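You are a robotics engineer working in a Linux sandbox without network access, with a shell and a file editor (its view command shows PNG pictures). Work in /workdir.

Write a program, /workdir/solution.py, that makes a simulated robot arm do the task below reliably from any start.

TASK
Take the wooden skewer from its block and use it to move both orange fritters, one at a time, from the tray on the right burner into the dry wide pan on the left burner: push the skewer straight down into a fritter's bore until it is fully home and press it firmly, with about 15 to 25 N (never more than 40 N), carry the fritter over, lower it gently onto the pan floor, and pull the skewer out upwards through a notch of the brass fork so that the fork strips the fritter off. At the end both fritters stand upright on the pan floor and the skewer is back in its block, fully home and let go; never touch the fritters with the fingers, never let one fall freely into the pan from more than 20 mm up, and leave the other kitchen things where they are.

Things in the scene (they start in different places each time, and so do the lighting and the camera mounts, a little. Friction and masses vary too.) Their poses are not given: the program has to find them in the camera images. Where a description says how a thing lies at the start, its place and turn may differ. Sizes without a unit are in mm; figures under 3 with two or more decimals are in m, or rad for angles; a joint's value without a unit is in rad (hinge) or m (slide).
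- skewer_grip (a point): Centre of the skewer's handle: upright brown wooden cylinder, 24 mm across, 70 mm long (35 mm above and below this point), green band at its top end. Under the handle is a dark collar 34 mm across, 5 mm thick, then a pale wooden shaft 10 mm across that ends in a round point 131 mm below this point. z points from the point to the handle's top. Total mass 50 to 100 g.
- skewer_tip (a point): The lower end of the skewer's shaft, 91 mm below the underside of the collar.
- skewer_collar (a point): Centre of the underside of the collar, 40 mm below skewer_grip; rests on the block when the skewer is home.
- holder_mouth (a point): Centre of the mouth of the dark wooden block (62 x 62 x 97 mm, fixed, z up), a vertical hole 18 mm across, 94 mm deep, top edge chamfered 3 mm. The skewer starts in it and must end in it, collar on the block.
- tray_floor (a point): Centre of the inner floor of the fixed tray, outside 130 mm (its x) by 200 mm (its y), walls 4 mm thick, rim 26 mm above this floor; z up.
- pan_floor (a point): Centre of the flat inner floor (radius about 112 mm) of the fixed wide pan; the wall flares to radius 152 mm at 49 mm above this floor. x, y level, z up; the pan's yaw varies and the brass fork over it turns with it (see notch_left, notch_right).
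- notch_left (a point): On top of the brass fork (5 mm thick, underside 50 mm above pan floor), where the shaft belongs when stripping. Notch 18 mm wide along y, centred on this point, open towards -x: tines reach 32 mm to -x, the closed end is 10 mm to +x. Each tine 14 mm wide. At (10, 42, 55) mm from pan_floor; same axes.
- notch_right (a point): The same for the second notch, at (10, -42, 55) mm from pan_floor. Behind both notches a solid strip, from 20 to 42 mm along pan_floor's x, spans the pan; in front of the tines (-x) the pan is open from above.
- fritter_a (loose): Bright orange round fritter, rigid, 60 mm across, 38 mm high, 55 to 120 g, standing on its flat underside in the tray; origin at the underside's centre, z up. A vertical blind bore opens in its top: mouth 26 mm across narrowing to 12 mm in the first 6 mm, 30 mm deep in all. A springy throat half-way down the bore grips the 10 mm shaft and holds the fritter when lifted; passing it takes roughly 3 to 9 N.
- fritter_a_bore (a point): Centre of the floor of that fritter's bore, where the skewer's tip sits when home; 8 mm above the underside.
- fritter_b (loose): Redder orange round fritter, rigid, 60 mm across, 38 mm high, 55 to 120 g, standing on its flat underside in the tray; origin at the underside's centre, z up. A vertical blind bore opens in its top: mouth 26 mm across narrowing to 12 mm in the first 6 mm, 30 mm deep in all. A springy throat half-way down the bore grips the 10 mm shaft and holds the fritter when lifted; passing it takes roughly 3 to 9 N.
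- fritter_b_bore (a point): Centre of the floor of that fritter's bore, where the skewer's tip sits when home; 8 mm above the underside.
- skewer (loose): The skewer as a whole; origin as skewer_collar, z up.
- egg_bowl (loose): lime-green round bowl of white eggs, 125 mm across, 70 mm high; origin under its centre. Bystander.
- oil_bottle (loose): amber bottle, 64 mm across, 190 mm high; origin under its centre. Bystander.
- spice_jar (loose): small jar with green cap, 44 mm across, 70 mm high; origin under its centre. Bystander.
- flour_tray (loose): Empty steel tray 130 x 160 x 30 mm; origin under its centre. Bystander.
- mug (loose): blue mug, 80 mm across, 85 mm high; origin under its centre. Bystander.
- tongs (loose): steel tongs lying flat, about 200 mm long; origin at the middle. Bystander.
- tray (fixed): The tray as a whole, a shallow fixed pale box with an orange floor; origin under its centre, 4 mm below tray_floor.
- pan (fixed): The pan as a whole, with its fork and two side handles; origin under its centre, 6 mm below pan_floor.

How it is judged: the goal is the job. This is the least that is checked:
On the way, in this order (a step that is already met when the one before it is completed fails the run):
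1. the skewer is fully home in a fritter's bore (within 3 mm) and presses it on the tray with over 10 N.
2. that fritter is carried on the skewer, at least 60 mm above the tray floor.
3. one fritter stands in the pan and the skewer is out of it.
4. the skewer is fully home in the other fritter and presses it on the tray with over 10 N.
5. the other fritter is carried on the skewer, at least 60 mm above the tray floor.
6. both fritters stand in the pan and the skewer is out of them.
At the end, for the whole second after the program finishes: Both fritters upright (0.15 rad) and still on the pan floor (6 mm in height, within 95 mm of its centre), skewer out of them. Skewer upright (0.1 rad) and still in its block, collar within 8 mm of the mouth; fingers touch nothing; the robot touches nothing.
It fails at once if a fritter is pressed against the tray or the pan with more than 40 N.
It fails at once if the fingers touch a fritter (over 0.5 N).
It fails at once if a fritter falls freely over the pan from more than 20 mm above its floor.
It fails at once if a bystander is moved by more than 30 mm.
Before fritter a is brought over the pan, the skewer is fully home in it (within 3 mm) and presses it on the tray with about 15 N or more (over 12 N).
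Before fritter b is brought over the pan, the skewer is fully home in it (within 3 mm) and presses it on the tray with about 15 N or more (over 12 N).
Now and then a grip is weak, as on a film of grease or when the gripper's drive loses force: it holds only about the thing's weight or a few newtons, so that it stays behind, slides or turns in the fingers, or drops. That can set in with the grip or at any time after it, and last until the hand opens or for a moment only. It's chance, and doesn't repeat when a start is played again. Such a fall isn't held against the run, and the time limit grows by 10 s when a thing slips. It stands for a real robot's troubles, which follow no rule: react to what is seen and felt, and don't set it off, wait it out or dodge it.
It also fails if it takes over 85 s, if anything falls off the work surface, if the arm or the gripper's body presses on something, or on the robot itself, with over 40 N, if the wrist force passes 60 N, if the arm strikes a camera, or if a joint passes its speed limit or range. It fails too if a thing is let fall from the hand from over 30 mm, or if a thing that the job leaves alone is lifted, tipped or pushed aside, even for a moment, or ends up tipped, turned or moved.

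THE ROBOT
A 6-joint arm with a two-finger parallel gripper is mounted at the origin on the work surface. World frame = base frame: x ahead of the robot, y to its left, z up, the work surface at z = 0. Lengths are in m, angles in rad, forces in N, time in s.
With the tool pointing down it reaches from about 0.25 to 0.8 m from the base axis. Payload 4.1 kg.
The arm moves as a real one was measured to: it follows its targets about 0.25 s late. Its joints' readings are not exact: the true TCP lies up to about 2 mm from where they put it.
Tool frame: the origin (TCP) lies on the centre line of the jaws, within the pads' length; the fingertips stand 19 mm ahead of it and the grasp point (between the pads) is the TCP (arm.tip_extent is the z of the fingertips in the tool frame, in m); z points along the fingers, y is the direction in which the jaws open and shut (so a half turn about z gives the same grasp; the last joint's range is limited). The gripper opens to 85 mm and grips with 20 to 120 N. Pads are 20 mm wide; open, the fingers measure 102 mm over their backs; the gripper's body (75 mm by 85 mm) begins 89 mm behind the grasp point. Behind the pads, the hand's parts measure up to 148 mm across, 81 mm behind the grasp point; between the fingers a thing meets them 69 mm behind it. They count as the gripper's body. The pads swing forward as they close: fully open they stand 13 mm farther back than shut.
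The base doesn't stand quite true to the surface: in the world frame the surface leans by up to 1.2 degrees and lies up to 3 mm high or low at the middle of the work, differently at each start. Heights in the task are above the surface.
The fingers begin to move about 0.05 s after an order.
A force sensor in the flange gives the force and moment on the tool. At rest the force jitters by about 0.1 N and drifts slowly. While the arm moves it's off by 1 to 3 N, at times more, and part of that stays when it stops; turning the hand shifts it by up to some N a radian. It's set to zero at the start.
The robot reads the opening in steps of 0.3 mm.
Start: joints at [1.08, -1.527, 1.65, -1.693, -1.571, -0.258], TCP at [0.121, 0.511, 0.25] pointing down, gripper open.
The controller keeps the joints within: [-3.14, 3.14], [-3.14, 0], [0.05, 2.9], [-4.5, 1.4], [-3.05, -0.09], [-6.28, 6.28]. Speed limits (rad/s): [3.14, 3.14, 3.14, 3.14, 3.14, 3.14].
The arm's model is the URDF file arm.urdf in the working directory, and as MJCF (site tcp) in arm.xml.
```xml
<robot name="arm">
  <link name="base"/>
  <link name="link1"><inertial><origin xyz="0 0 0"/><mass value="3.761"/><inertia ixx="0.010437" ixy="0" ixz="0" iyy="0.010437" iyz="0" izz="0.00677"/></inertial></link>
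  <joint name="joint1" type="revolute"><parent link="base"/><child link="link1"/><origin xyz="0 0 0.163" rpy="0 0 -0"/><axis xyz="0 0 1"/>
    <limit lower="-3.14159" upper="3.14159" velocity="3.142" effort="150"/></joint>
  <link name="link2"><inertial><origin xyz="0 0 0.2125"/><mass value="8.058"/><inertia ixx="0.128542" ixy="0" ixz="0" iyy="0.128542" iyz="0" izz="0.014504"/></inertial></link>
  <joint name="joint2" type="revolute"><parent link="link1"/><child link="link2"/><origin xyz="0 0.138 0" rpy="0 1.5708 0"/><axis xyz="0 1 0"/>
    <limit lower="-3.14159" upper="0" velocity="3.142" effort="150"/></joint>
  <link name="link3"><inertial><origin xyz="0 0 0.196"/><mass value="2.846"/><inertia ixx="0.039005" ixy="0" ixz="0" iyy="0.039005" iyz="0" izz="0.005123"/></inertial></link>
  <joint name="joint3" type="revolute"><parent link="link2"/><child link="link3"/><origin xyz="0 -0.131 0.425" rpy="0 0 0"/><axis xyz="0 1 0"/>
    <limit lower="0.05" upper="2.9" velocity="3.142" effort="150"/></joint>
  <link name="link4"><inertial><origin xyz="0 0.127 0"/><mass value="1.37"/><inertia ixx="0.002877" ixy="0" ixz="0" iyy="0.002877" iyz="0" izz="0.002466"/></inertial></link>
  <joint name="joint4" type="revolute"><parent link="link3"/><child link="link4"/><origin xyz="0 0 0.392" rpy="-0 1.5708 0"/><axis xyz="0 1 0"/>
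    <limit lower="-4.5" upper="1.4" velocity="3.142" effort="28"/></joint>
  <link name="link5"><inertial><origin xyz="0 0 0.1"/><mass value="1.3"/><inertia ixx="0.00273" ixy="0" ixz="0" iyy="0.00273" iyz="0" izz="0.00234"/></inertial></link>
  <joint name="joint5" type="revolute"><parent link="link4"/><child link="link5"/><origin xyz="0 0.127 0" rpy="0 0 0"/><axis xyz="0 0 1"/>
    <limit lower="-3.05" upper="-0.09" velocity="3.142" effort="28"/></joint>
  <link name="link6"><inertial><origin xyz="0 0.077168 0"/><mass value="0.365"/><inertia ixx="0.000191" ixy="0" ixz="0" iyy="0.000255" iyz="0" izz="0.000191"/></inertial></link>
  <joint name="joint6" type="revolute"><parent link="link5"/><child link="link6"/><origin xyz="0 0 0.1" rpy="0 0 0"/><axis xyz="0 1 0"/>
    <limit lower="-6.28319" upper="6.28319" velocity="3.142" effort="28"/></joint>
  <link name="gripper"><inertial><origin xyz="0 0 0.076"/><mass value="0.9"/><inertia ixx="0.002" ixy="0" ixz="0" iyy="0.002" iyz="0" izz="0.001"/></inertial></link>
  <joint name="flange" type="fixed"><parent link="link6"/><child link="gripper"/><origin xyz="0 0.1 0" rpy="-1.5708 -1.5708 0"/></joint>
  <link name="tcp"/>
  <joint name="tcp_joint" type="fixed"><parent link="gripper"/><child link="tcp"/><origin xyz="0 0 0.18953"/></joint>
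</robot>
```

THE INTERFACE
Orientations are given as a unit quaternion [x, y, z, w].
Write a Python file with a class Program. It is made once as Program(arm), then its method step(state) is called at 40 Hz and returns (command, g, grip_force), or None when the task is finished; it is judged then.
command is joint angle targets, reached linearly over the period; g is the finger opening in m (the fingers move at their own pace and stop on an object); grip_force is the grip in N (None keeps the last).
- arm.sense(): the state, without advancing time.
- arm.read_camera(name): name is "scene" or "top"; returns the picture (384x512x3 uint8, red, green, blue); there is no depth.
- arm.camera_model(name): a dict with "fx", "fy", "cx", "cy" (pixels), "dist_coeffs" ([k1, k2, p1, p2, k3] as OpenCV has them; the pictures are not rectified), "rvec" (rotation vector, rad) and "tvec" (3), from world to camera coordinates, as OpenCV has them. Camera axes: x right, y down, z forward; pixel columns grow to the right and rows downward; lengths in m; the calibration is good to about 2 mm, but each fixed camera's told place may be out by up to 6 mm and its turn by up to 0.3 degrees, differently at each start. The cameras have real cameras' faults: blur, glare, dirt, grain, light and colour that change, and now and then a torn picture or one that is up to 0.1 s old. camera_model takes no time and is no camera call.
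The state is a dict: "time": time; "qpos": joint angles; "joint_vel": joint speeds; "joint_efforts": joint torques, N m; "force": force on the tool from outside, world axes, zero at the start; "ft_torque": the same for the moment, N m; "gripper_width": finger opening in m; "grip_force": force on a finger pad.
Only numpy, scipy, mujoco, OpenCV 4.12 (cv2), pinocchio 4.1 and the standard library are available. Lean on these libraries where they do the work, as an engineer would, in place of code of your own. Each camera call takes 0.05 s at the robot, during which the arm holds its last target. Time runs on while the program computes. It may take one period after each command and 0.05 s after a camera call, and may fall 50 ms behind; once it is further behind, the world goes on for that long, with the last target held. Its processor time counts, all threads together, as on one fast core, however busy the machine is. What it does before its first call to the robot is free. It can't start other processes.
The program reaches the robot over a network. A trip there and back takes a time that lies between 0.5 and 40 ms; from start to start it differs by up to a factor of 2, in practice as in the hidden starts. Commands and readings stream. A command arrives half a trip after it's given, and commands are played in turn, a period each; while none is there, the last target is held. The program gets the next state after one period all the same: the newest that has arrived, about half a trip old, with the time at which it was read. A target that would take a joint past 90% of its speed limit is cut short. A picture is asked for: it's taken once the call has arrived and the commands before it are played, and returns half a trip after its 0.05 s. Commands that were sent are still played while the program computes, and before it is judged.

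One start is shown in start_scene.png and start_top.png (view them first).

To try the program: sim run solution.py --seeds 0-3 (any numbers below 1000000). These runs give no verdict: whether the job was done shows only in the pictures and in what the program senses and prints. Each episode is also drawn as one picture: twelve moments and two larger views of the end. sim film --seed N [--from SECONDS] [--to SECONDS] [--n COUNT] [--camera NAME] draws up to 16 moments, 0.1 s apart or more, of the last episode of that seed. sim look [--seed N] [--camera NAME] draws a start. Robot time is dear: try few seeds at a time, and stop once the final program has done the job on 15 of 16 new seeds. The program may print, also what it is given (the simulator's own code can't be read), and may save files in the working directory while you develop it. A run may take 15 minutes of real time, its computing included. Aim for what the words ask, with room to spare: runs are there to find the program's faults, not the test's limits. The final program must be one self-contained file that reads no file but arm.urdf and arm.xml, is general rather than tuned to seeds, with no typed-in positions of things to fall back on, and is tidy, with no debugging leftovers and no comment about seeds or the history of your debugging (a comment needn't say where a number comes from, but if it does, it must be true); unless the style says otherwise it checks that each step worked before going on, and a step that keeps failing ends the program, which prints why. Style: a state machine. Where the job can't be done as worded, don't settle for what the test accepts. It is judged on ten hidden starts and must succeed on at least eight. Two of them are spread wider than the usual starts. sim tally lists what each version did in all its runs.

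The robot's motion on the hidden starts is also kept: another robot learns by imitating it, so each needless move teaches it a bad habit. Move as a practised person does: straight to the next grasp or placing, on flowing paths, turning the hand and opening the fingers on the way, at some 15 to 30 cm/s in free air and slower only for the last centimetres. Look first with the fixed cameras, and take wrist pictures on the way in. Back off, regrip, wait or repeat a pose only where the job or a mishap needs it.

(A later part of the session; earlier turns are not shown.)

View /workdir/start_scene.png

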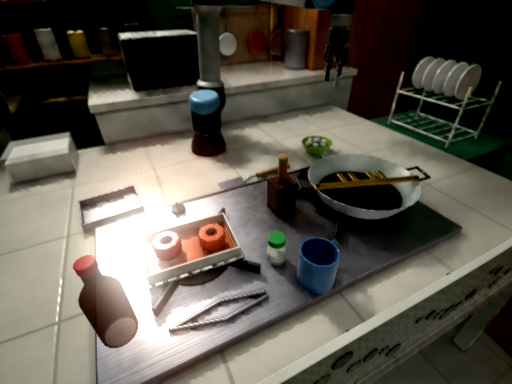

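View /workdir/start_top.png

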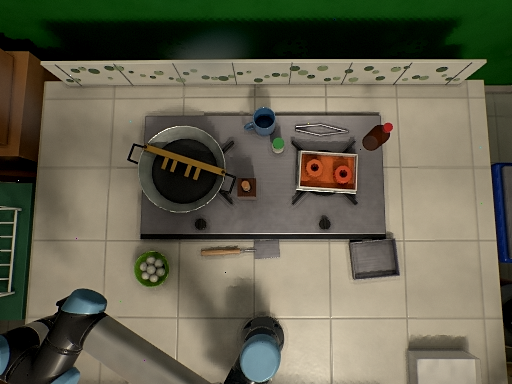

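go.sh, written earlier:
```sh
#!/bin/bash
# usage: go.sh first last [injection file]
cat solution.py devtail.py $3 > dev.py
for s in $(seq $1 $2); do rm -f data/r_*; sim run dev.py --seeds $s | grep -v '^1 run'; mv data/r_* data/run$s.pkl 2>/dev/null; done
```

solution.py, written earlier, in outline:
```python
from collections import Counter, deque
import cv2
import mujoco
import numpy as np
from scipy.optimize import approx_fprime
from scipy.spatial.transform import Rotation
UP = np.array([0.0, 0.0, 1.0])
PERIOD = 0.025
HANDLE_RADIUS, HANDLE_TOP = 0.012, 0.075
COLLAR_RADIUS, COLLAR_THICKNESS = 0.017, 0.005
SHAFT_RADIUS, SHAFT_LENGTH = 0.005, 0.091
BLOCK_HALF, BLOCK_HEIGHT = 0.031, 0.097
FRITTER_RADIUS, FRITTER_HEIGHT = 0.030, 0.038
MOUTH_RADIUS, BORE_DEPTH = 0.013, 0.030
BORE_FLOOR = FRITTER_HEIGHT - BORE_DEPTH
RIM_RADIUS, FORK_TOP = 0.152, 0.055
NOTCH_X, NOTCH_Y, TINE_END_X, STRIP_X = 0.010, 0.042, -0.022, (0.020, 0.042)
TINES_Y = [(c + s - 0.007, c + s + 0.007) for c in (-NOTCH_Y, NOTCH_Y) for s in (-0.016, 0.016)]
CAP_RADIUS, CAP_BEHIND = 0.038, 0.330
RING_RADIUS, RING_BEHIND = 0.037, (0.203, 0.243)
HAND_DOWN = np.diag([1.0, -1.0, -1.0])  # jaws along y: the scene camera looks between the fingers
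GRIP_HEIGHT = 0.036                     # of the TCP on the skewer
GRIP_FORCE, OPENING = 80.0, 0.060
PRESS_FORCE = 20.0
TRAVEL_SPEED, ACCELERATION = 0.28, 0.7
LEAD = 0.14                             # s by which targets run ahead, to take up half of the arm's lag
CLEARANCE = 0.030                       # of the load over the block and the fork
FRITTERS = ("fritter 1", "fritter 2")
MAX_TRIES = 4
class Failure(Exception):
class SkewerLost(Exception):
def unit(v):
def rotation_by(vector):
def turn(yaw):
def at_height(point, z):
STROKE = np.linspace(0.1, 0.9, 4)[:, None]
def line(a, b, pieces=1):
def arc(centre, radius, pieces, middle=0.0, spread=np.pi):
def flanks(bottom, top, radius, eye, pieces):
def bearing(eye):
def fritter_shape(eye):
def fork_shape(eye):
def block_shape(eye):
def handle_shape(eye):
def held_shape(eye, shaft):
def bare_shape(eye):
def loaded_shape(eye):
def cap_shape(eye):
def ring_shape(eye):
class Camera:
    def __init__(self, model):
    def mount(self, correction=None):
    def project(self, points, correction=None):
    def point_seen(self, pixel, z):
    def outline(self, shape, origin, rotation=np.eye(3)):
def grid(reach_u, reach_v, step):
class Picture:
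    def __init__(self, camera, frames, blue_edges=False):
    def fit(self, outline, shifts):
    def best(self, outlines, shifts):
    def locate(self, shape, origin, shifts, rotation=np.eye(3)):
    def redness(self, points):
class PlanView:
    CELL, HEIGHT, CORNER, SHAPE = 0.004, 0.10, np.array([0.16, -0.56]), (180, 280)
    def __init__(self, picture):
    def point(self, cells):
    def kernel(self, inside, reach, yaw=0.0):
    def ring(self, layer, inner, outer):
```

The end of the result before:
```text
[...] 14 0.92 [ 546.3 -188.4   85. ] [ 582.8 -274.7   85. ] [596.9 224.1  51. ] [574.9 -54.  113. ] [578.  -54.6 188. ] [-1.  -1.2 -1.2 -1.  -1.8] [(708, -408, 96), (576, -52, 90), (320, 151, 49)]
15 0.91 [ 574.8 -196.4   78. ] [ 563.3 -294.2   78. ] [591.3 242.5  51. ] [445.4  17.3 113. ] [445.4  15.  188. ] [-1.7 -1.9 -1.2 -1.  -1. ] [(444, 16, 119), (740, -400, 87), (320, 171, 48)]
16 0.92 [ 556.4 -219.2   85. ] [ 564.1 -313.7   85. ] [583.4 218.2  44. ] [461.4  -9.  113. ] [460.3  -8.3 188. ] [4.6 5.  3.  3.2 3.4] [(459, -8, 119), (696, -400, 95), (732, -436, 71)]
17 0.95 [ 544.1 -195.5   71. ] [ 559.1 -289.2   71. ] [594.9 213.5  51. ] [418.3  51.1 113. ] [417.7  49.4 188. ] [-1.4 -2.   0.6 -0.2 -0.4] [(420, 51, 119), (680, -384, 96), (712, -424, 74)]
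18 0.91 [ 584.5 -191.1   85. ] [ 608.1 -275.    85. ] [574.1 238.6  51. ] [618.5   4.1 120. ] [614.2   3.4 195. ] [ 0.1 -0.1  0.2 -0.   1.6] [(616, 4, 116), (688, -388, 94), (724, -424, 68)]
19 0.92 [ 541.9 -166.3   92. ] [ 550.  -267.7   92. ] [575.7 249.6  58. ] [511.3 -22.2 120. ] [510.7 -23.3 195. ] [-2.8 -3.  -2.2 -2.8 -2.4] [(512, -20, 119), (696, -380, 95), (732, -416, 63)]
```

```bash
cd /workdir; cat > rep.py <<'E'
import pickle,sys,numpy as np
np.set_printoptions(precision=1,suppress=True,linewidth=200)
for s in sys.argv[1:]:
    d=pickle.load(open(f'data/run{s}.pkl','rb'));L=d['log'];print('== seed',s)
    segs=[]
    for l in L:
        if not segs or segs[-1][0]['where']!=l['where']: segs.append([])
        segs[-1].append(l)
    for g in segs:
        F=np.array([l['force']-l['zero'] for l in g])
        print('  %-13s %5.1f Fz %5.1f..%5.1f  Fxy %4.1f  w %.1f grip %.0f..%.0f'%(g[0]['where'],g[0]['time'],F[:,2].min(),F[:,2].max(),np.hypot(F[:,0],F[:,1]).max(),g[-1]['gripper_width']*1e3,min(l['grip_force'] for l in g),g[-1]['grip_force']),g[-1]['mean'][d['slots']['held']]*1e3,end=' ')
        for e in d['ev']:
            if 'time' not in e: e['time']=None
        print()
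    for e in d['ev']:
        if e['kind']=='skewer': print('    ',e['state'],'skewer %.2f'%e['score'],e['ok'],e['surprise'].ravel(),'drift',e['drift'][0])
        if e['kind']=='felt': print('    ',e['state'],'felt',e['name'],'%.1f'%(e['error']*1e3))
        if e['kind']=='wrist': print('    ',e['state'],e['name'],'%.2f'%e['score'],e['drift'])
    print('   cams',L[-1]['mean'][:12]*1e3)
E
./go.sh 4 5; python rep.py 4 5
```

```text
seed 4: ran (34.64 s, 0.72 s of it while the program computed)
  peaks (forces smoothed over 0.04 s; joint_speed as a share of its limit): {'wrist_N': 18.82, 'joint_speed': 0.24}
  printed:
    Stopped: stow.
seed 4 drawn, picture: /workdir/pics/film_22_4.png
seed 5: ran (39.02 s, 0.71 s of it while the program computed)
  peaks (forces smoothed over 0.04 s; joint_speed as a share of its limit): {'wrist_N': 18.68, 'joint_speed': 0.22}
  printed:
    Done: both fritters are in the pan and the skewer is in its block.
seed 5 drawn, picture: /workdir/pics/film_23_5.png
== seed 4
  survey          0.0 Fz   0.0..  0.0  Fxy  0.0  w 85.4 grip 0..0 [0. 0. 0.] 
  reach_skewer    1.1 Fz  -2.0..  1.5  Fxy  4.6  w 60.1 grip 0..0 [0. 0. 0.] 
  grasp           4.0 Fz  -0.5..  2.3  Fxy  1.1  w 22.4 grip 0..43 [0. 0. 0.] 
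  leave           5.0 Fz  -3.5..  1.3  Fxy  1.6  w 21.4 grip 78..78 [-1.7 36.2 -9.4] 
  spear           7.1 Fz  -2.1..  6.3  Fxy  3.9  w 21.4 grip 78..79 [ -2.5  35.6 -19. ] 
  press           9.2 Fz   2.6.. 18.9  Fxy  4.7  w 21.4 grip 79..80 [ -2.5  35.6 -19. ] 
  carry          10.7 Fz  -2.4.. 19.1  Fxy  4.8  w 21.2 grip 78..78 [ -2.9  35.8 -25.6] 
  set_down       13.8 Fz  -1.1..  2.5  Fxy  4.1  w 21.2 grip 78..79 [ -2.5  35.3 -21.2] 
  strip          16.1 Fz  -4.4..  2.5  Fxy  4.2  w 21.2 grip 78..80 [ -2.4  35.5 -21.5] 
  leave          17.0 Fz  -0.4..  2.8  Fxy  2.7  w 21.2 grip 79..79 [ -2.4  35.5 -21.5] 
  spear          20.0 Fz  -0.2..  3.9  Fxy  2.6  w 21.2 grip 79..80 [ -2.5  35.3 -26. ] 
  press          22.0 Fz   1.9.. 18.9  Fxy  4.6  w 21.2 grip 80..81 [ -2.5  35.3 -26. ] 
  carry          23.5 Fz  -2.5.. 19.1  Fxy  4.8  w 21.2 grip 79..79 [ -2.6  35.2 -30.3] 
  set_down       26.5 Fz  -1.0..  3.2  Fxy  3.3  w 21.2 grip 79..80 [ -2.8  35.1 -29.9] 
  strip          28.8 Fz  -6.0..  3.6  Fxy  2.6  w 21.2 grip 79..80 [ -2.8  35.3 -30. ] 
  leave          29.7 Fz   0.0..  3.5  Fxy  3.1  w 21.2 grip 80..80 [ -2.8  35.3 -28.9] 
  stow           31.7 Fz  -0.9..  5.5  Fxy  6.4  w 21.2 grip 80..81 [ -2.9  35.3 -28. ] 
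  -              33.3 Fz   5.8..  5.8  Fxy  7.5  w 21.2 grip 81..81 [ -2.9  35.3 -28. ] 
     reach_skewer top 1.35 [-0.1  0.4]
     reach_skewer scene 2.42 [0.2 2. ]
     leave skewer 2.17 True [-1.2 -0.2 -1.5 -0.5] drift [0.1 2.8]
     leave skewer 2.18 True [-1.  -2.  -1.4 -3. ] drift [-0.5 -1.8]
     press felt fritter 1 -0.0
     carry skewer 2.18 True [ 0.   0.8 -0.6 -0.7] drift [0.6 3.3]
     carry skewer 2.39 True [ 0.  -0.2  0.9  0.4] drift [ 0.4 -1.7]
     set_down felt pan 2.9
     leave skewer 2.38 True [0. 0. 0. 0.] drift [-0.6  2.1]
     leave skewer 1.99 True [-0.2  0.4 -0.6 -1.2] drift [-0.7 -1.9]
     press felt fritter 2 0.4
     carry skewer 1.95 True [-0.2  0.4 -0.6 -1.2] drift [1.  3.3]
     carry skewer 2.28 True [-0.2 -1.   0.2 -0.7] drift [ 0.3 -1.7]
     set_down felt pan 3.3
     leave skewer 2.31 True [-0.2 -0.8  0.3 -0.5] drift [-0.6  3. ]
     leave skewer 2.67 True [-0.8 -0.4 -0.3  0.2] drift [-0.1 -1.7]
   cams [ 5.2 -1.7 -0.5 -1.1  1.4  0.4  0.3  1.6  0.5 -1.9  0.7 -1.3]
== seed 5
  survey          0.0 Fz   0.0..  0.0  Fxy  0.0  w 85.4 grip 0..0 [0. 0. 0.] 
  reach_skewer    1.0 Fz  -0.8..  2.1  Fxy  4.3  w 60.1 grip 0..0 [0. 0. 0.] 
  grasp           4.2 Fz  -1.2..  2.6  Fxy  3.0  w 22.4 grip 0..48 [0. 0. 0.] 
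  leave           5.2 Fz  -4.8..  0.7  Fxy  2.7  w 21.7 grip 78..79 [ -1.5  36.2 -13.7] 
  spear           7.2 Fz  -2.3..  3.9  Fxy  1.9  w 21.7 grip 79..79 [ -2.2  35.1 -21.9] 
  press           9.2 Fz   1.6.. 18.9  Fxy  4.0  w 21.7 grip 79..81 [ -2.2  35.1 -21.9] 
  carry          10.9 Fz  -3.0.. 19.3  Fxy  4.3  w 21.7 grip 78..78 [ -2.6  34.8 -27.1] 
  set_down       13.9 Fz  -0.9..  1.7  Fxy  3.1  w 21.7 grip 78..78 [ -1.8  33.8 -20.2] 
  strip          17.3 Fz  -2.6..  5.0  Fxy  1.7  w 21.7 grip 79..80 [ -1.9  33.6 -20. ] 
  leave          18.2 Fz  -1.0..  1.8  Fxy  2.2  w 21.7 grip 80..80 [ -1.8  33.5 -19.9] 
  spear          21.3 Fz  -0.3..  3.5  Fxy  1.8  w 21.7 grip 80..81 [ -1.9  33.  -24.6] 
  press          23.3 Fz   1.4.. 18.8  Fxy  4.8  w 21.7 grip 80..82 [ -1.9  33.  -24.6] 
  carry          24.9 Fz  -2.8.. 18.6  Fxy  4.6  w 21.7 grip 80..80 [ -1.9  32.6 -26.1] 
  set_down       28.0 Fz  -1.0..  3.3  Fxy  2.0  w 21.7 grip 80..81 [ -1.9  32.7 -27. ] 
  strip          31.2 Fz  -2.6..  5.7  Fxy  1.0  w 21.7 grip 81..81 [ -1.9  32.7 -26.9] 
  leave          32.0 Fz  -1.3..  2.1  Fxy  2.3  w 21.7 grip 81..81 [ -1.9  32.6 -26.9] 
  stow           34.1 Fz  -4.1..  7.3  Fxy  7.5  w 60.1 grip 0..0 [ -2.   32.5 -31. ] 
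  -              37.6 Fz  -2.1.. -2.1  Fxy  7.1  w 60.1 grip 0..0 [ -2.6  28.6 -32.5] 
     reach_skewer top 1.11 [-0.1  0.7]
     reach_skewer scene 2.32 [-0.   2.5]
     leave skewer 2.01 True [-0.2 -1.4 -1.2 -2.6] drift [-0.1  3. ]
     leave skewer 2.44 True [-1.  -1.4 -1.5 -2.4] drift [-0.3 -1.8]
     press felt fritter 1 -0.9
     carry skewer 2.34 True [-0.4 -0.8 -0.9 -1.8] drift [0.4 3.3]
     carry skewer 2.46 True [0.2 0.  1.5 0.8] drift [ 0.4 -1.6]
     set_down felt pan -3.7
     leave skewer 2.36 True [ 0.2 -0.2  0.2 -0.2] drift [-0.6  1.7]
     leave skewer 2.57 True [-0.6 -0.4 -1.1 -1.9] drift [-0.6 -1.9]
     press felt fritter 2 -1.2
     carry skewer 2.21 True [ 0.   1.8 -0.3  0.8] drift [0.7 3.3]
     carry skewer 2.42 True [ 0.   0.6 -0.4  0.3] drift [ 0.4 -1.6]
     set_down felt pan -2.3
     leave skewer 2.30 True [ 0.2 -0.2  0.2 -0.2] drift [-0.8  2.9]
     leave skewer 2.61 True [ 0.2 -1.2 -0.8 -2.5] drift [-0.  -1.8]
     stow felt block 0.8
     stow top 1.14 [ 0.  -0.1]
     stow scene 2.43 [-0.  -0.1]
   cams [ 1.7 -2.5  1.7 -1.   0.2 -0.5 -3.8  2.5  3.8 -0.6  0.  -0.8]
```

```bash
cd /workdir; cat > gl.py <<'E'
import pickle,sys,cv2,numpy as np
rows=[]
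for s in sys.argv[1:]:
    d=pickle.load(open(f'data/run{s}.pkl','rb'));row=[]
    for e in [e for e in d['ev'] if e['kind']=='skewer'][:10]:
        im=cv2.copyMakeBorder(d['frames'][e['frame']]['img'][...,::-1],60,60,60,60,0);o=e['outline'].reshape(-1,2)+60;u,v=((o.max(0)+o.min(0))/2).astype(int);f=4
        c=cv2.resize(im[v-55:v+55,u-24:u+24],None,fx=f,fy=f,interpolation=cv2.INTER_CUBIC);c0=c.copy()
        for p in o[::2]: cv2.circle(c,tuple(map(int,((p-[u-24,v-55]+.5)*f-.5).round())),0,(255,255,0),2)
        row.append(c)
    row+=[row[0]*0]*(10-len(row));rows.append(np.hstack(row))
cv2.imwrite('pics/z.png',np.vstack(rows))
E
python gl.py 4 5
cat > seg.py <<'E'
import pickle,sys,numpy as np
np.set_printoptions(precision=2,suppress=True,linewidth=200)
d=pickle.load(open(f'data/run{sys.argv[1]}.pkl','rb'));a,b=map(float,sys.argv[2:4]);k=int(sys.argv[4]) if len(sys.argv)>4 else 2
for l in [l for l in d['log'] if a<=l['time']<=b][::k]: print('%.2f'%l['time'],l['where'],(l['tcp']*1e3).round(1),((l['target']-l['tcp'])*1e3).round(1),(l['force']-l['zero']).round(1),l['ft_torque'],'%.1f %.0f'%(l['gripper_width']*1e3,l['grip_force']))
E
python seg.py 4 31.5 34 3; python seg.py 5 34 38 4
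```

View /workdir/pics/z.png

View /workdir/pics/film_23_5.png

```text
31.52 leave [473.7 -33.7 304.2] [ -0.5   0.4 -16.1] [-0.6 -2.4  2.9] [ 0.03  0.04 -0.02] 21.2 80
31.59 leave [472.8 -35.1 295.2] [  0.5   1.7 -14.6] [-0.4 -2.7  1.5] [ 0.06  0.02 -0.03] 21.2 80
31.67 stow [472.7 -34.7 280.8] [ 0.5  1.3 -4.5] [-0.1  0.9  0.1] [ 0.1  -0.02 -0.03] 21.2 80
31.79 stow [472.8 -34.2 275.7] [ 0.4  0.9 -3.1] [ 0.3  0.2 -0.8] [ 0.11 -0.04 -0.04] 21.2 80
31.87 stow [473.  -33.9 272.4] [ 0.2  0.6 -3.6] [ 0.7 -0.1 -0.2] [ 0.11 -0.03 -0.02] 21.2 80
31.94 stow [473.1 -33.6 269.5] [ 0.1  0.4 -4.4] [ 0.7 -0.1  0.3] [ 0.1  -0.02 -0.02] 21.2 80
32.02 stow [473.1 -33.5 266.5] [-0.   0.2 -5.1] [1.  0.2 0.5] [ 0.09 -0.01 -0.01] 21.2 80
32.09 stow [473.1 -33.4 263.1] [-0.   0.1 -3.9] [ 0.1 -0.1  0.2] [ 0.09 -0.03 -0.04] 21.2 80
32.17 stow [473.1 -33.3 260.1] [ 0.   0.  -2.7] [ 0.4  0.3 -0.5] [ 0.11  0.01 -0.03] 21.2 80
32.24 stow [473.1 -33.3 258. ] [ 0.   0.  -2.5] [ 0.4  0.2 -0.1] [ 0.1  -0.01 -0.03] 21.2 80
32.32 stow [473.1 -33.2 256.3] [ 0.   0.  -2.6] [ 0.7  0.2 -0.2] [ 0.13 -0.03 -0.03] 21.2 80
32.39 stow [473.1 -33.2 254.5] [ 0.   0.  -2.8] [ 0.6  0.1 -0.2] [ 0.11 -0.02 -0.04] 21.2 80
32.47 stow [473.1 -33.2 252.8] [ 0.   0.  -2.9] [ 0.3  0.3 -0.2] [ 0.12 -0.03 -0.02] 21.2 80
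32.54 stow [473.1 -33.2 251. ] [ 0.   0.  -2.9] [0.3 0.  0.1] [ 0.11 -0.01 -0.01] 21.2 80
32.62 stow [473.1 -33.2 249.2] [ 0. -0. -3.] [-0.   0.4  0.8] [ 0.23  0.1  -0.04] 21.2 80
32.69 stow [473.  -33.2 247.3] [ 0.1 -0.1 -3.1] [-0.8  1.2  1.8] [ 0.46  0.37 -0.05] 21.2 80
32.77 stow [473.  -33.1 245.4] [ 0.1 -0.1 -5.8] [-0.3  1.2  1.3] [ 0.48  0.4  -0.03] 21.2 80
32.84 stow [473.  -33.1 242.9] [  0.1  -0.1 -11.5] [-1.5  1.5  2.1] [ 0.61  0.6  -0.03] 21.2 80
32.92 stow [473.2 -33.1 237.8] [ -0.   -0.1 -15.3] [-2.   1.   2.3] [ 0.82  0.82 -0.04] 21.2 80
32.99 stow [473.2 -33.1 229.7] [ -0.1  -0.1 -16.1] [-2.3  2.2  2.3] [ 0.94  0.95 -0.03] 21.2 80
33.07 stow [473.2 -33.1 220.4] [ -0.1  -0.2 -15.8] [-3.   2.3  2.6] [ 1.02  1.16 -0.04] 21.2 80
33.14 stow [473.1 -33.  210.9] [ -0.   -0.2 -15.3] [-2.8  2.9  2.6] [ 1.08  1.46 -0.06] 21.2 80
33.22 stow [473.1 -33.  201.7] [  0.   -0.2 -15.1] [-4.8  2.8  3.4] [ 1.17  1.82 -0.06] 21.2 80
33.29 stow [473.  -33.  192.5] [  0.1  -0.2 -14.1] [-5.2  2.6  5.5] [ 1.23  2.26 -0.05] 21.2 81
34.00 leave [568.1 -61.4 283.5] [ -0.2   1.9 -14.5] [-0.6 -0.5  1.5] [-0.09 -0.15 -0.06] 21.7 81
34.16 stow [567.8 -60.8 266.6] [ 0.1  1.2 -3. ] [ 0.2  0.7 -0.9] [-0.05 -0.17 -0.05] 21.7 81
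34.26 stow [567.9 -60.2 261.6] [ 0.2  0.6 -3. ] [ 0.4  0.6 -0.5] [-0.03 -0.16 -0.07] 21.7 81
34.36 stow [568.1 -59.9 257.9] [ 0.2  0.3 -4.3] [-0.2  0.4 -0.4] [-0.04 -0.17 -0.07] 21.7 81
34.46 stow [568.3 -59.8 253.8] [ 0.2  0.1 -4.8] [ 0.2  0.3 -0.7] [-0.06 -0.17 -0.04] 21.7 81
34.56 stow [568.4 -59.7 249.5] [ 0.   0.1 -2.9] [ 0.6  0.5 -0.8] [-0.05 -0.17 -0.05] 21.7 81
34.66 stow [568.5 -59.7 246.5] [-0.   0.  -2.4] [ 0.1  0.6 -0.6] [-0.03 -0.16 -0.05] 21.7 81
34.76 stow [568.5 -59.7 244.2] [-0.   0.  -2.6] [ 0.2  0.3 -0.4] [-0.04 -0.15 -0.06] 21.7 81
34.86 stow [568.5 -59.7 241.9] [-0.   0.  -2.8] [-0.1  0.5 -0.6] [-0.03 -0.17 -0.06] 21.7 81
34.96 stow [568.4 -59.6 239.5] [ 0.  -0.  -2.9] [-0.2  0.7  0.5] [ 0.06 -0.02 -0.06] 21.7 81
35.06 stow [568.3 -59.5 237.1] [ 0.1 -0.2 -3. ] [-2.5  2.4  1.6] [ 0.66  0.77 -0.06] 21.7 82
35.16 stow [568.2 -59.3 234.5] [ 0.2 -0.3 -4.4] [-2.1  2.5  0.8] [ 0.82  0.81 -0.07] 21.7 81
35.26 stow [568.2 -59.3 231.4] [  0.2  -0.3 -11.4] [-2.5  2.5  2.3] [ 1.    1.01 -0.05] 21.7 81
35.36 stow [568.4 -59.3 223.9] [  0.1  -0.4 -15.8] [-3.6  3.9  2.6] [ 1.26  1.31 -0.07] 21.7 81
35.46 stow [568.4 -59.3 212. ] [  0.1  -0.4 -15.9] [-3.4  4.3  2.1] [ 1.35  1.39 -0.07] 21.7 81
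35.56 stow [568.4 -59.2 199.4] [  0.1  -0.4 -15.3] [-4.4  3.1  2.4] [ 1.43  1.54 -0.07] 21.7 81
35.66 stow [568.3 -59.2 187.1] [  0.2  -0.4 -14.9] [-5.3  4.1  2.2] [ 1.47  1.73 -0.08] 21.7 82
35.76 stow [568.2 -59.2 174.9] [  0.2  -0.5 -11.5] [-5.9  4.5  2.2] [ 1.49  2.   -0.07] 21.7 82
35.86 stow [568.1 -59.2 164.3] [ 0.4 -0.5 -4.3] [-4.8  4.2  1.3] [ 1.39  1.82 -0.08] 21.7 82
35.96 stow [567.9 -59.1 159. ] [ 0.5 -0.5 -2. ] [-4.9  4.1  2.3] [ 1.4   1.81 -0.08] 21.7 82
36.06 stow [568.  -59.1 156.4] [ 0.5 -0.5 -2.3] [-4.9  4.4  2.3] [ 1.42  1.86 -0.08] 21.7 82
36.16 stow [567.9 -59.1 153.9] [ 0.5 -0.5 -1. ] [-0.1  0.2 -0.1] [ 1.43  1.86 -0.09] 21.7 82
36.26 stow [567.9 -59.1 152.2] [ 0.6 -0.6  0.1] [-0.  -0.   0.2] [ 1.41  1.79 -0.08] 21.7 82
36.36 stow [567.9 -59.1 151.6] [ 0.6 -0.6  0. ] [-0.3  0.1  0.4] [ 1.45  1.88 -0.09] 21.7 82
36.46 stow [567.9 -59.1 151.3] [ 0.6 -0.6 -0.2] [-0.3 -0.1  0.2] [ 1.44  1.89 -0.1 ] 21.7 82
36.56 stow [567.9 -59.1 151. ] [-0.  0.  0.] [-2.3  0.2  5.8] [ 1.62  2.52 -0.06] 21.7 82
36.66 stow [568.3 -59.4 150.7] [-0.4  0.3  0.2] [ 5.2 -4.  -2.1] [-0.05 -0.2  -0.06] 31.2 0
36.76 stow [568.2 -59.4 150.8] [-0.3  0.3  1.5] [ 5.  -3.8 -2.1] [-0.07 -0.16 -0.07] 46.2 0
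36.86 stow [568.  -59.2 151.4] [-0.1  0.1  7.8] [ 5.  -4.2 -2.9] [-0.05 -0.17 -0.05] 59.6 0
36.96 stow [567.8 -59.1 155.8] [ 0.1  0.  17.8] [ 5.  -4.  -3.9] [-0.08 -0.17 -0.05] 60.1 0
37.06 stow [568.  -59.1 167.4] [-0.1  0.  26. ] [ 5.1 -3.5 -4.1] [-0.05 -0.17 -0.05] 60.1 0
37.16 stow [568.4 -59.3 186. ] [-0.5  0.2 27.7] [ 5.1 -4.4 -3. ] [-0.06 -0.17 -0.06] 60.1 0
37.26 stow [568.8 -59.4 207.1] [-0.9  0.3 22.8] [ 4.2 -4.5 -1.1] [-0.06 -0.15 -0.04] 60.1 0
37.36 stow [568.9 -59.4 226.1] [-1.   0.3 12.8] [ 4.6 -3.6 -1.6] [-0.07 -0.17 -0.03] 60.1 0
37.46 stow [568.7 -59.4 238.5] [-0.8  0.3  2.5] [ 4.8 -4.5 -1.2] [-0.09 -0.19 -0.05] 60.1 0
37.56 - [568.1 -59.2 242.9] [-0.2  0.1 -1.9] [ 5.3 -4.7 -2.1] [-0.08 -0.18 -0.05] 60.1 0
```

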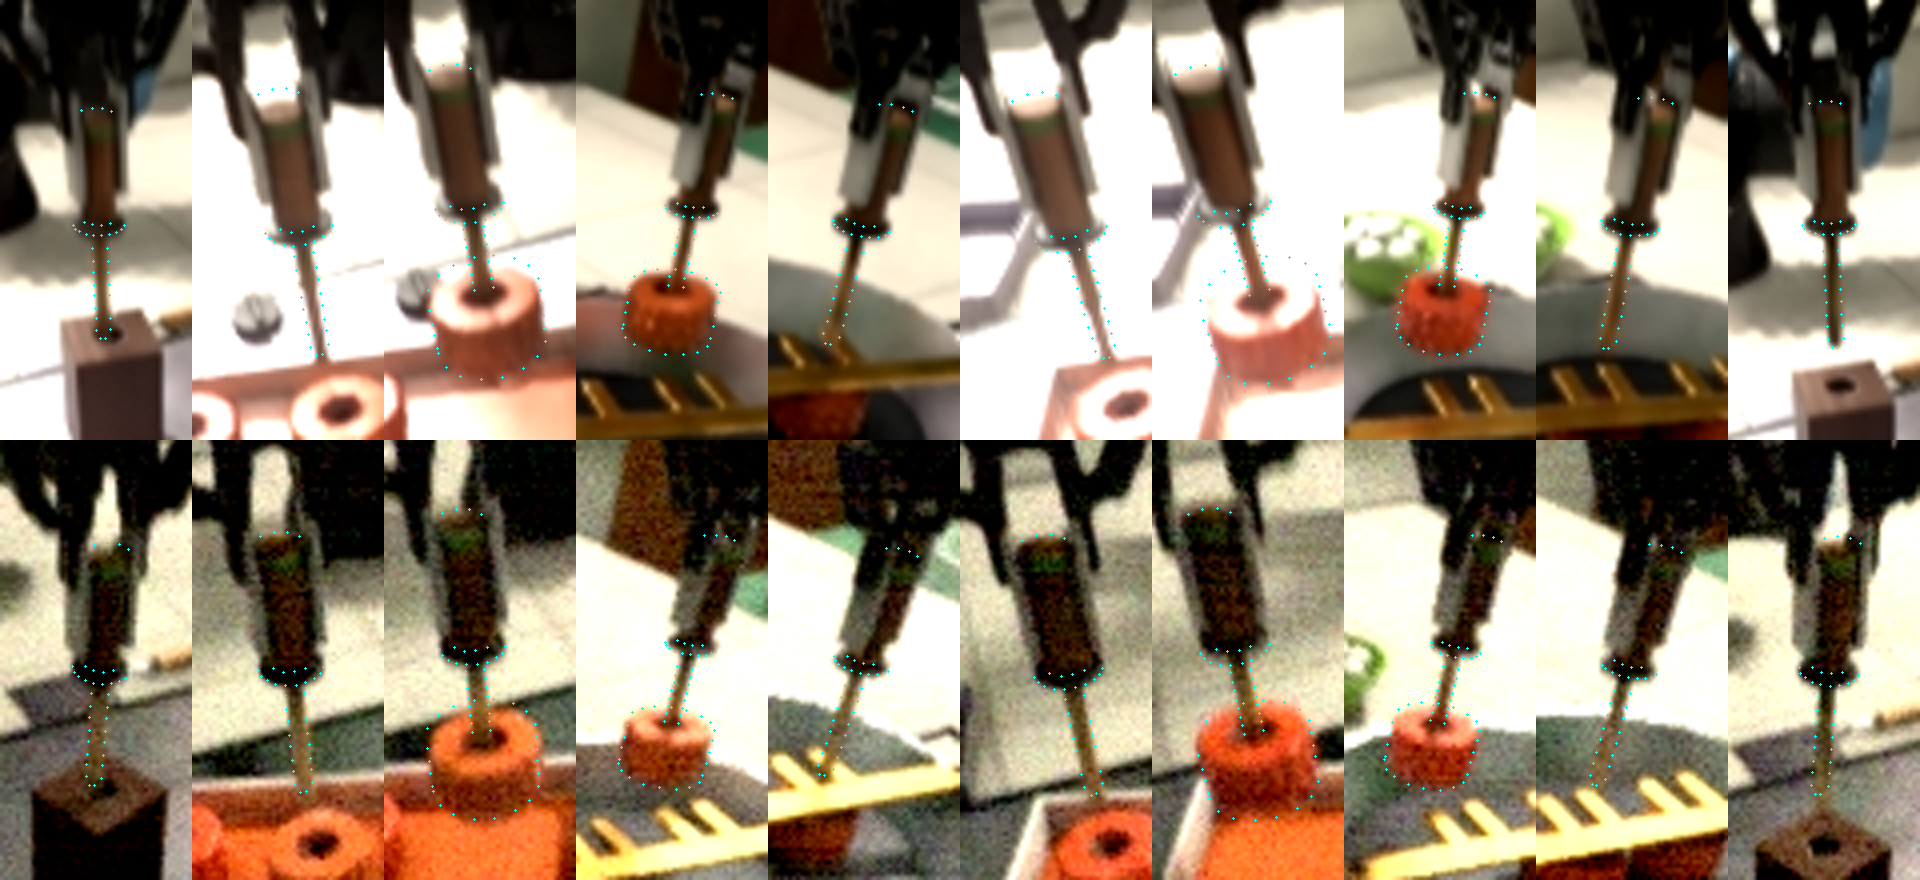

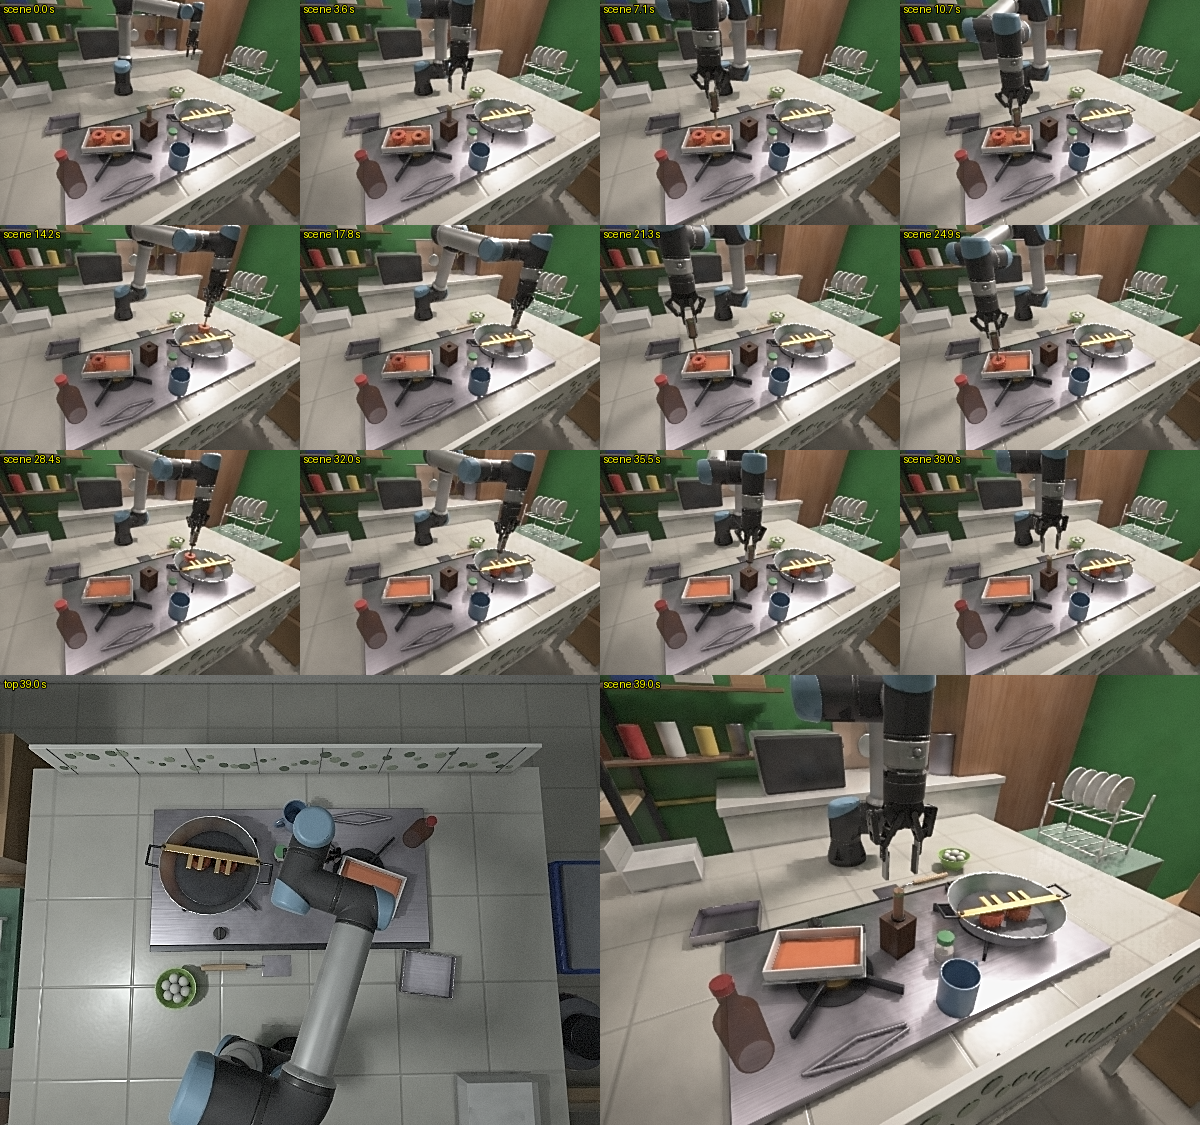

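```bash
cd /workdir; cat > tim.py <<'E'
import pickle,sys
from solution import *
np.set_printoptions(precision=2,suppress=True,linewidth=200)
K=Kinematics()
for s in sys.argv[1:]:
    d=pickle.load(open(f'data/run{s}.pkl','rb'));L=d['log'];T=[l['time'] for l in L];Q=np.array([l['qpos'] for l in L])
    from scipy.interpolate import CubicSpline
    T,i=np.unique(T,return_index=True);q=CubicSpline(T,Q[i])
    for e in d['ev']:
        if e['kind'] not in('skewer','wrist'):continue
        f=d['frames'][e['frame']];n=f['name'];c=Camera(d['cam'][n]);P=Picture(c,[f['img']],n=='top')
        sh,b=(cap_shape,CAP_BEHIND) if n=='top' else (ring_shape,RING_BEHIND[1])
        pt=lambda t:K.forward(q(min(t,T[-1])))[0]+b*UP
        t=f['time']-.05;px,sc=P.locate(sh,pt(t),grid(8,10,1))
        print(s,n,e['state'],'%.3f gap %.3f'%(t,t-T[T<f['time']-1e-6][-1]),'%.2f'%sc,px,px-c.project(pt(t)),'vel px/10ms',c.project(pt(t+.005))-c.project(pt(t-.005)))
E
python tim.py 4 5
```

```text
4 top reach_skewer 4.008 gap 0.000 1.35 [269.98 189.45] [-0.8  3.4] vel px/10ms [-0.03  0.1 ]
4 scene reach_skewer 4.067 gap 0.058 2.41 [234.06  60.37] [ 0.  -0.2] vel px/10ms [0.04 0.42]
4 scene leave 5.642 gap 0.000 2.05 [233.63  35.54] [0.2 0. ] vel px/10ms [-0.06 -1.15]
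4 scene leave 7.142 gap 0.000 2.35 [157.12  40.03] [ 0.  -0.2] vel px/10ms [0.2  0.85]
4 scene carry 11.350 gap 0.008 1.92 [158.77  35.89] [0.8 1. ] vel px/10ms [-0.27 -1.56]
4 scene carry 13.800 gap -0.000 2.23 [386.93  23.21] [-1.2 -0.6] vel px/10ms [-0.16  0.65]
4 scene leave 17.258 gap 0.008 2.18 [403.78  32.07] [-1.6  1.4] vel px/10ms [ 0.24 -0.93]
4 scene leave 19.983 gap 0.000 2.37 [96.32 42.54] [0. 0.] vel px/10ms [0.3  0.87]
4 scene carry 24.083 gap -0.000 1.92 [95.8  38.61] [0.  0.8] vel px/10ms [-0.45 -1.58]
4 scene carry 26.542 gap 0.008 2.31 [349.23  22.65] [-1.2 -1.4] vel px/10ms [-0.13  0.65]
4 scene leave 30.067 gap 0.000 2.12 [365.67  17.27] [-1.4  0.6] vel px/10ms [ 0.24 -1.29]
4 scene leave 31.667 gap 0.000 2.15 [231.93  13.07] [-1.2 -0.2] vel px/10ms [0.07 0.7 ]
5 top reach_skewer 4.225 gap 0.008 1.11 [275.9  135.82] [-1.   0.8] vel px/10ms [-0.04  0.18]
5 scene reach_skewer 4.275 gap 0.058 2.33 [255.32  67.13] [-0.4  2. ] vel px/10ms [-0.    0.49]
5 scene leave 5.850 gap 0.000 2.16 [257.46  38.38] [0.6 2.6] vel px/10ms [ 0.05 -1.35]
5 scene leave 7.158 gap 0.008 2.47 [171.24  35.16] [0.  1.6] vel px/10ms [0.15 0.82]
5 scene carry 11.483 gap 0.000 2.17 [172.73  32.54] [0.2 3.2] vel px/10ms [-0.18 -1.56]
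5 scene carry 13.908 gap -0.000 1.92 [392.86  25.07] [-1.   2.6] vel px/10ms [-0.17  0.62]
5 scene leave 18.442 gap 0.008 1.96 [412.26  38.77] [-1.  3.] vel px/10ms [ 0.25 -0.77]
5 scene leave 21.267 gap 0.000 2.24 [117.33  33.78] [1.4 2.2] vel px/10ms [0.23 0.83]
5 scene carry 25.542 gap 0.000 1.93 [117.14  30.68] [1.2 3. ] vel px/10ms [-0.33 -1.54]
5 scene carry 27.975 gap 0.008 2.18 [360.68  24.94] [-0.4  1.2] vel px/10ms [-0.16  0.64]
5 scene leave 32.450 gap 0.000 2.01 [382.92  24.52] [-0.6  3.2] vel px/10ms [ 0.33 -1.23]
5 scene leave 34.083 gap 0.008 2.21 [259.77  12.18] [1. 1.] vel px/10ms [0.  0.8]
5 top stow 37.558 gap 0.000 1.14 [275.72 127.65] [-1.   1.4] vel px/10ms [ 0. -0.]
5 scene stow 37.608 gap 0.050 2.44 [259.38  35.39] [0.2 3. ] vel px/10ms [0. 0.]
```

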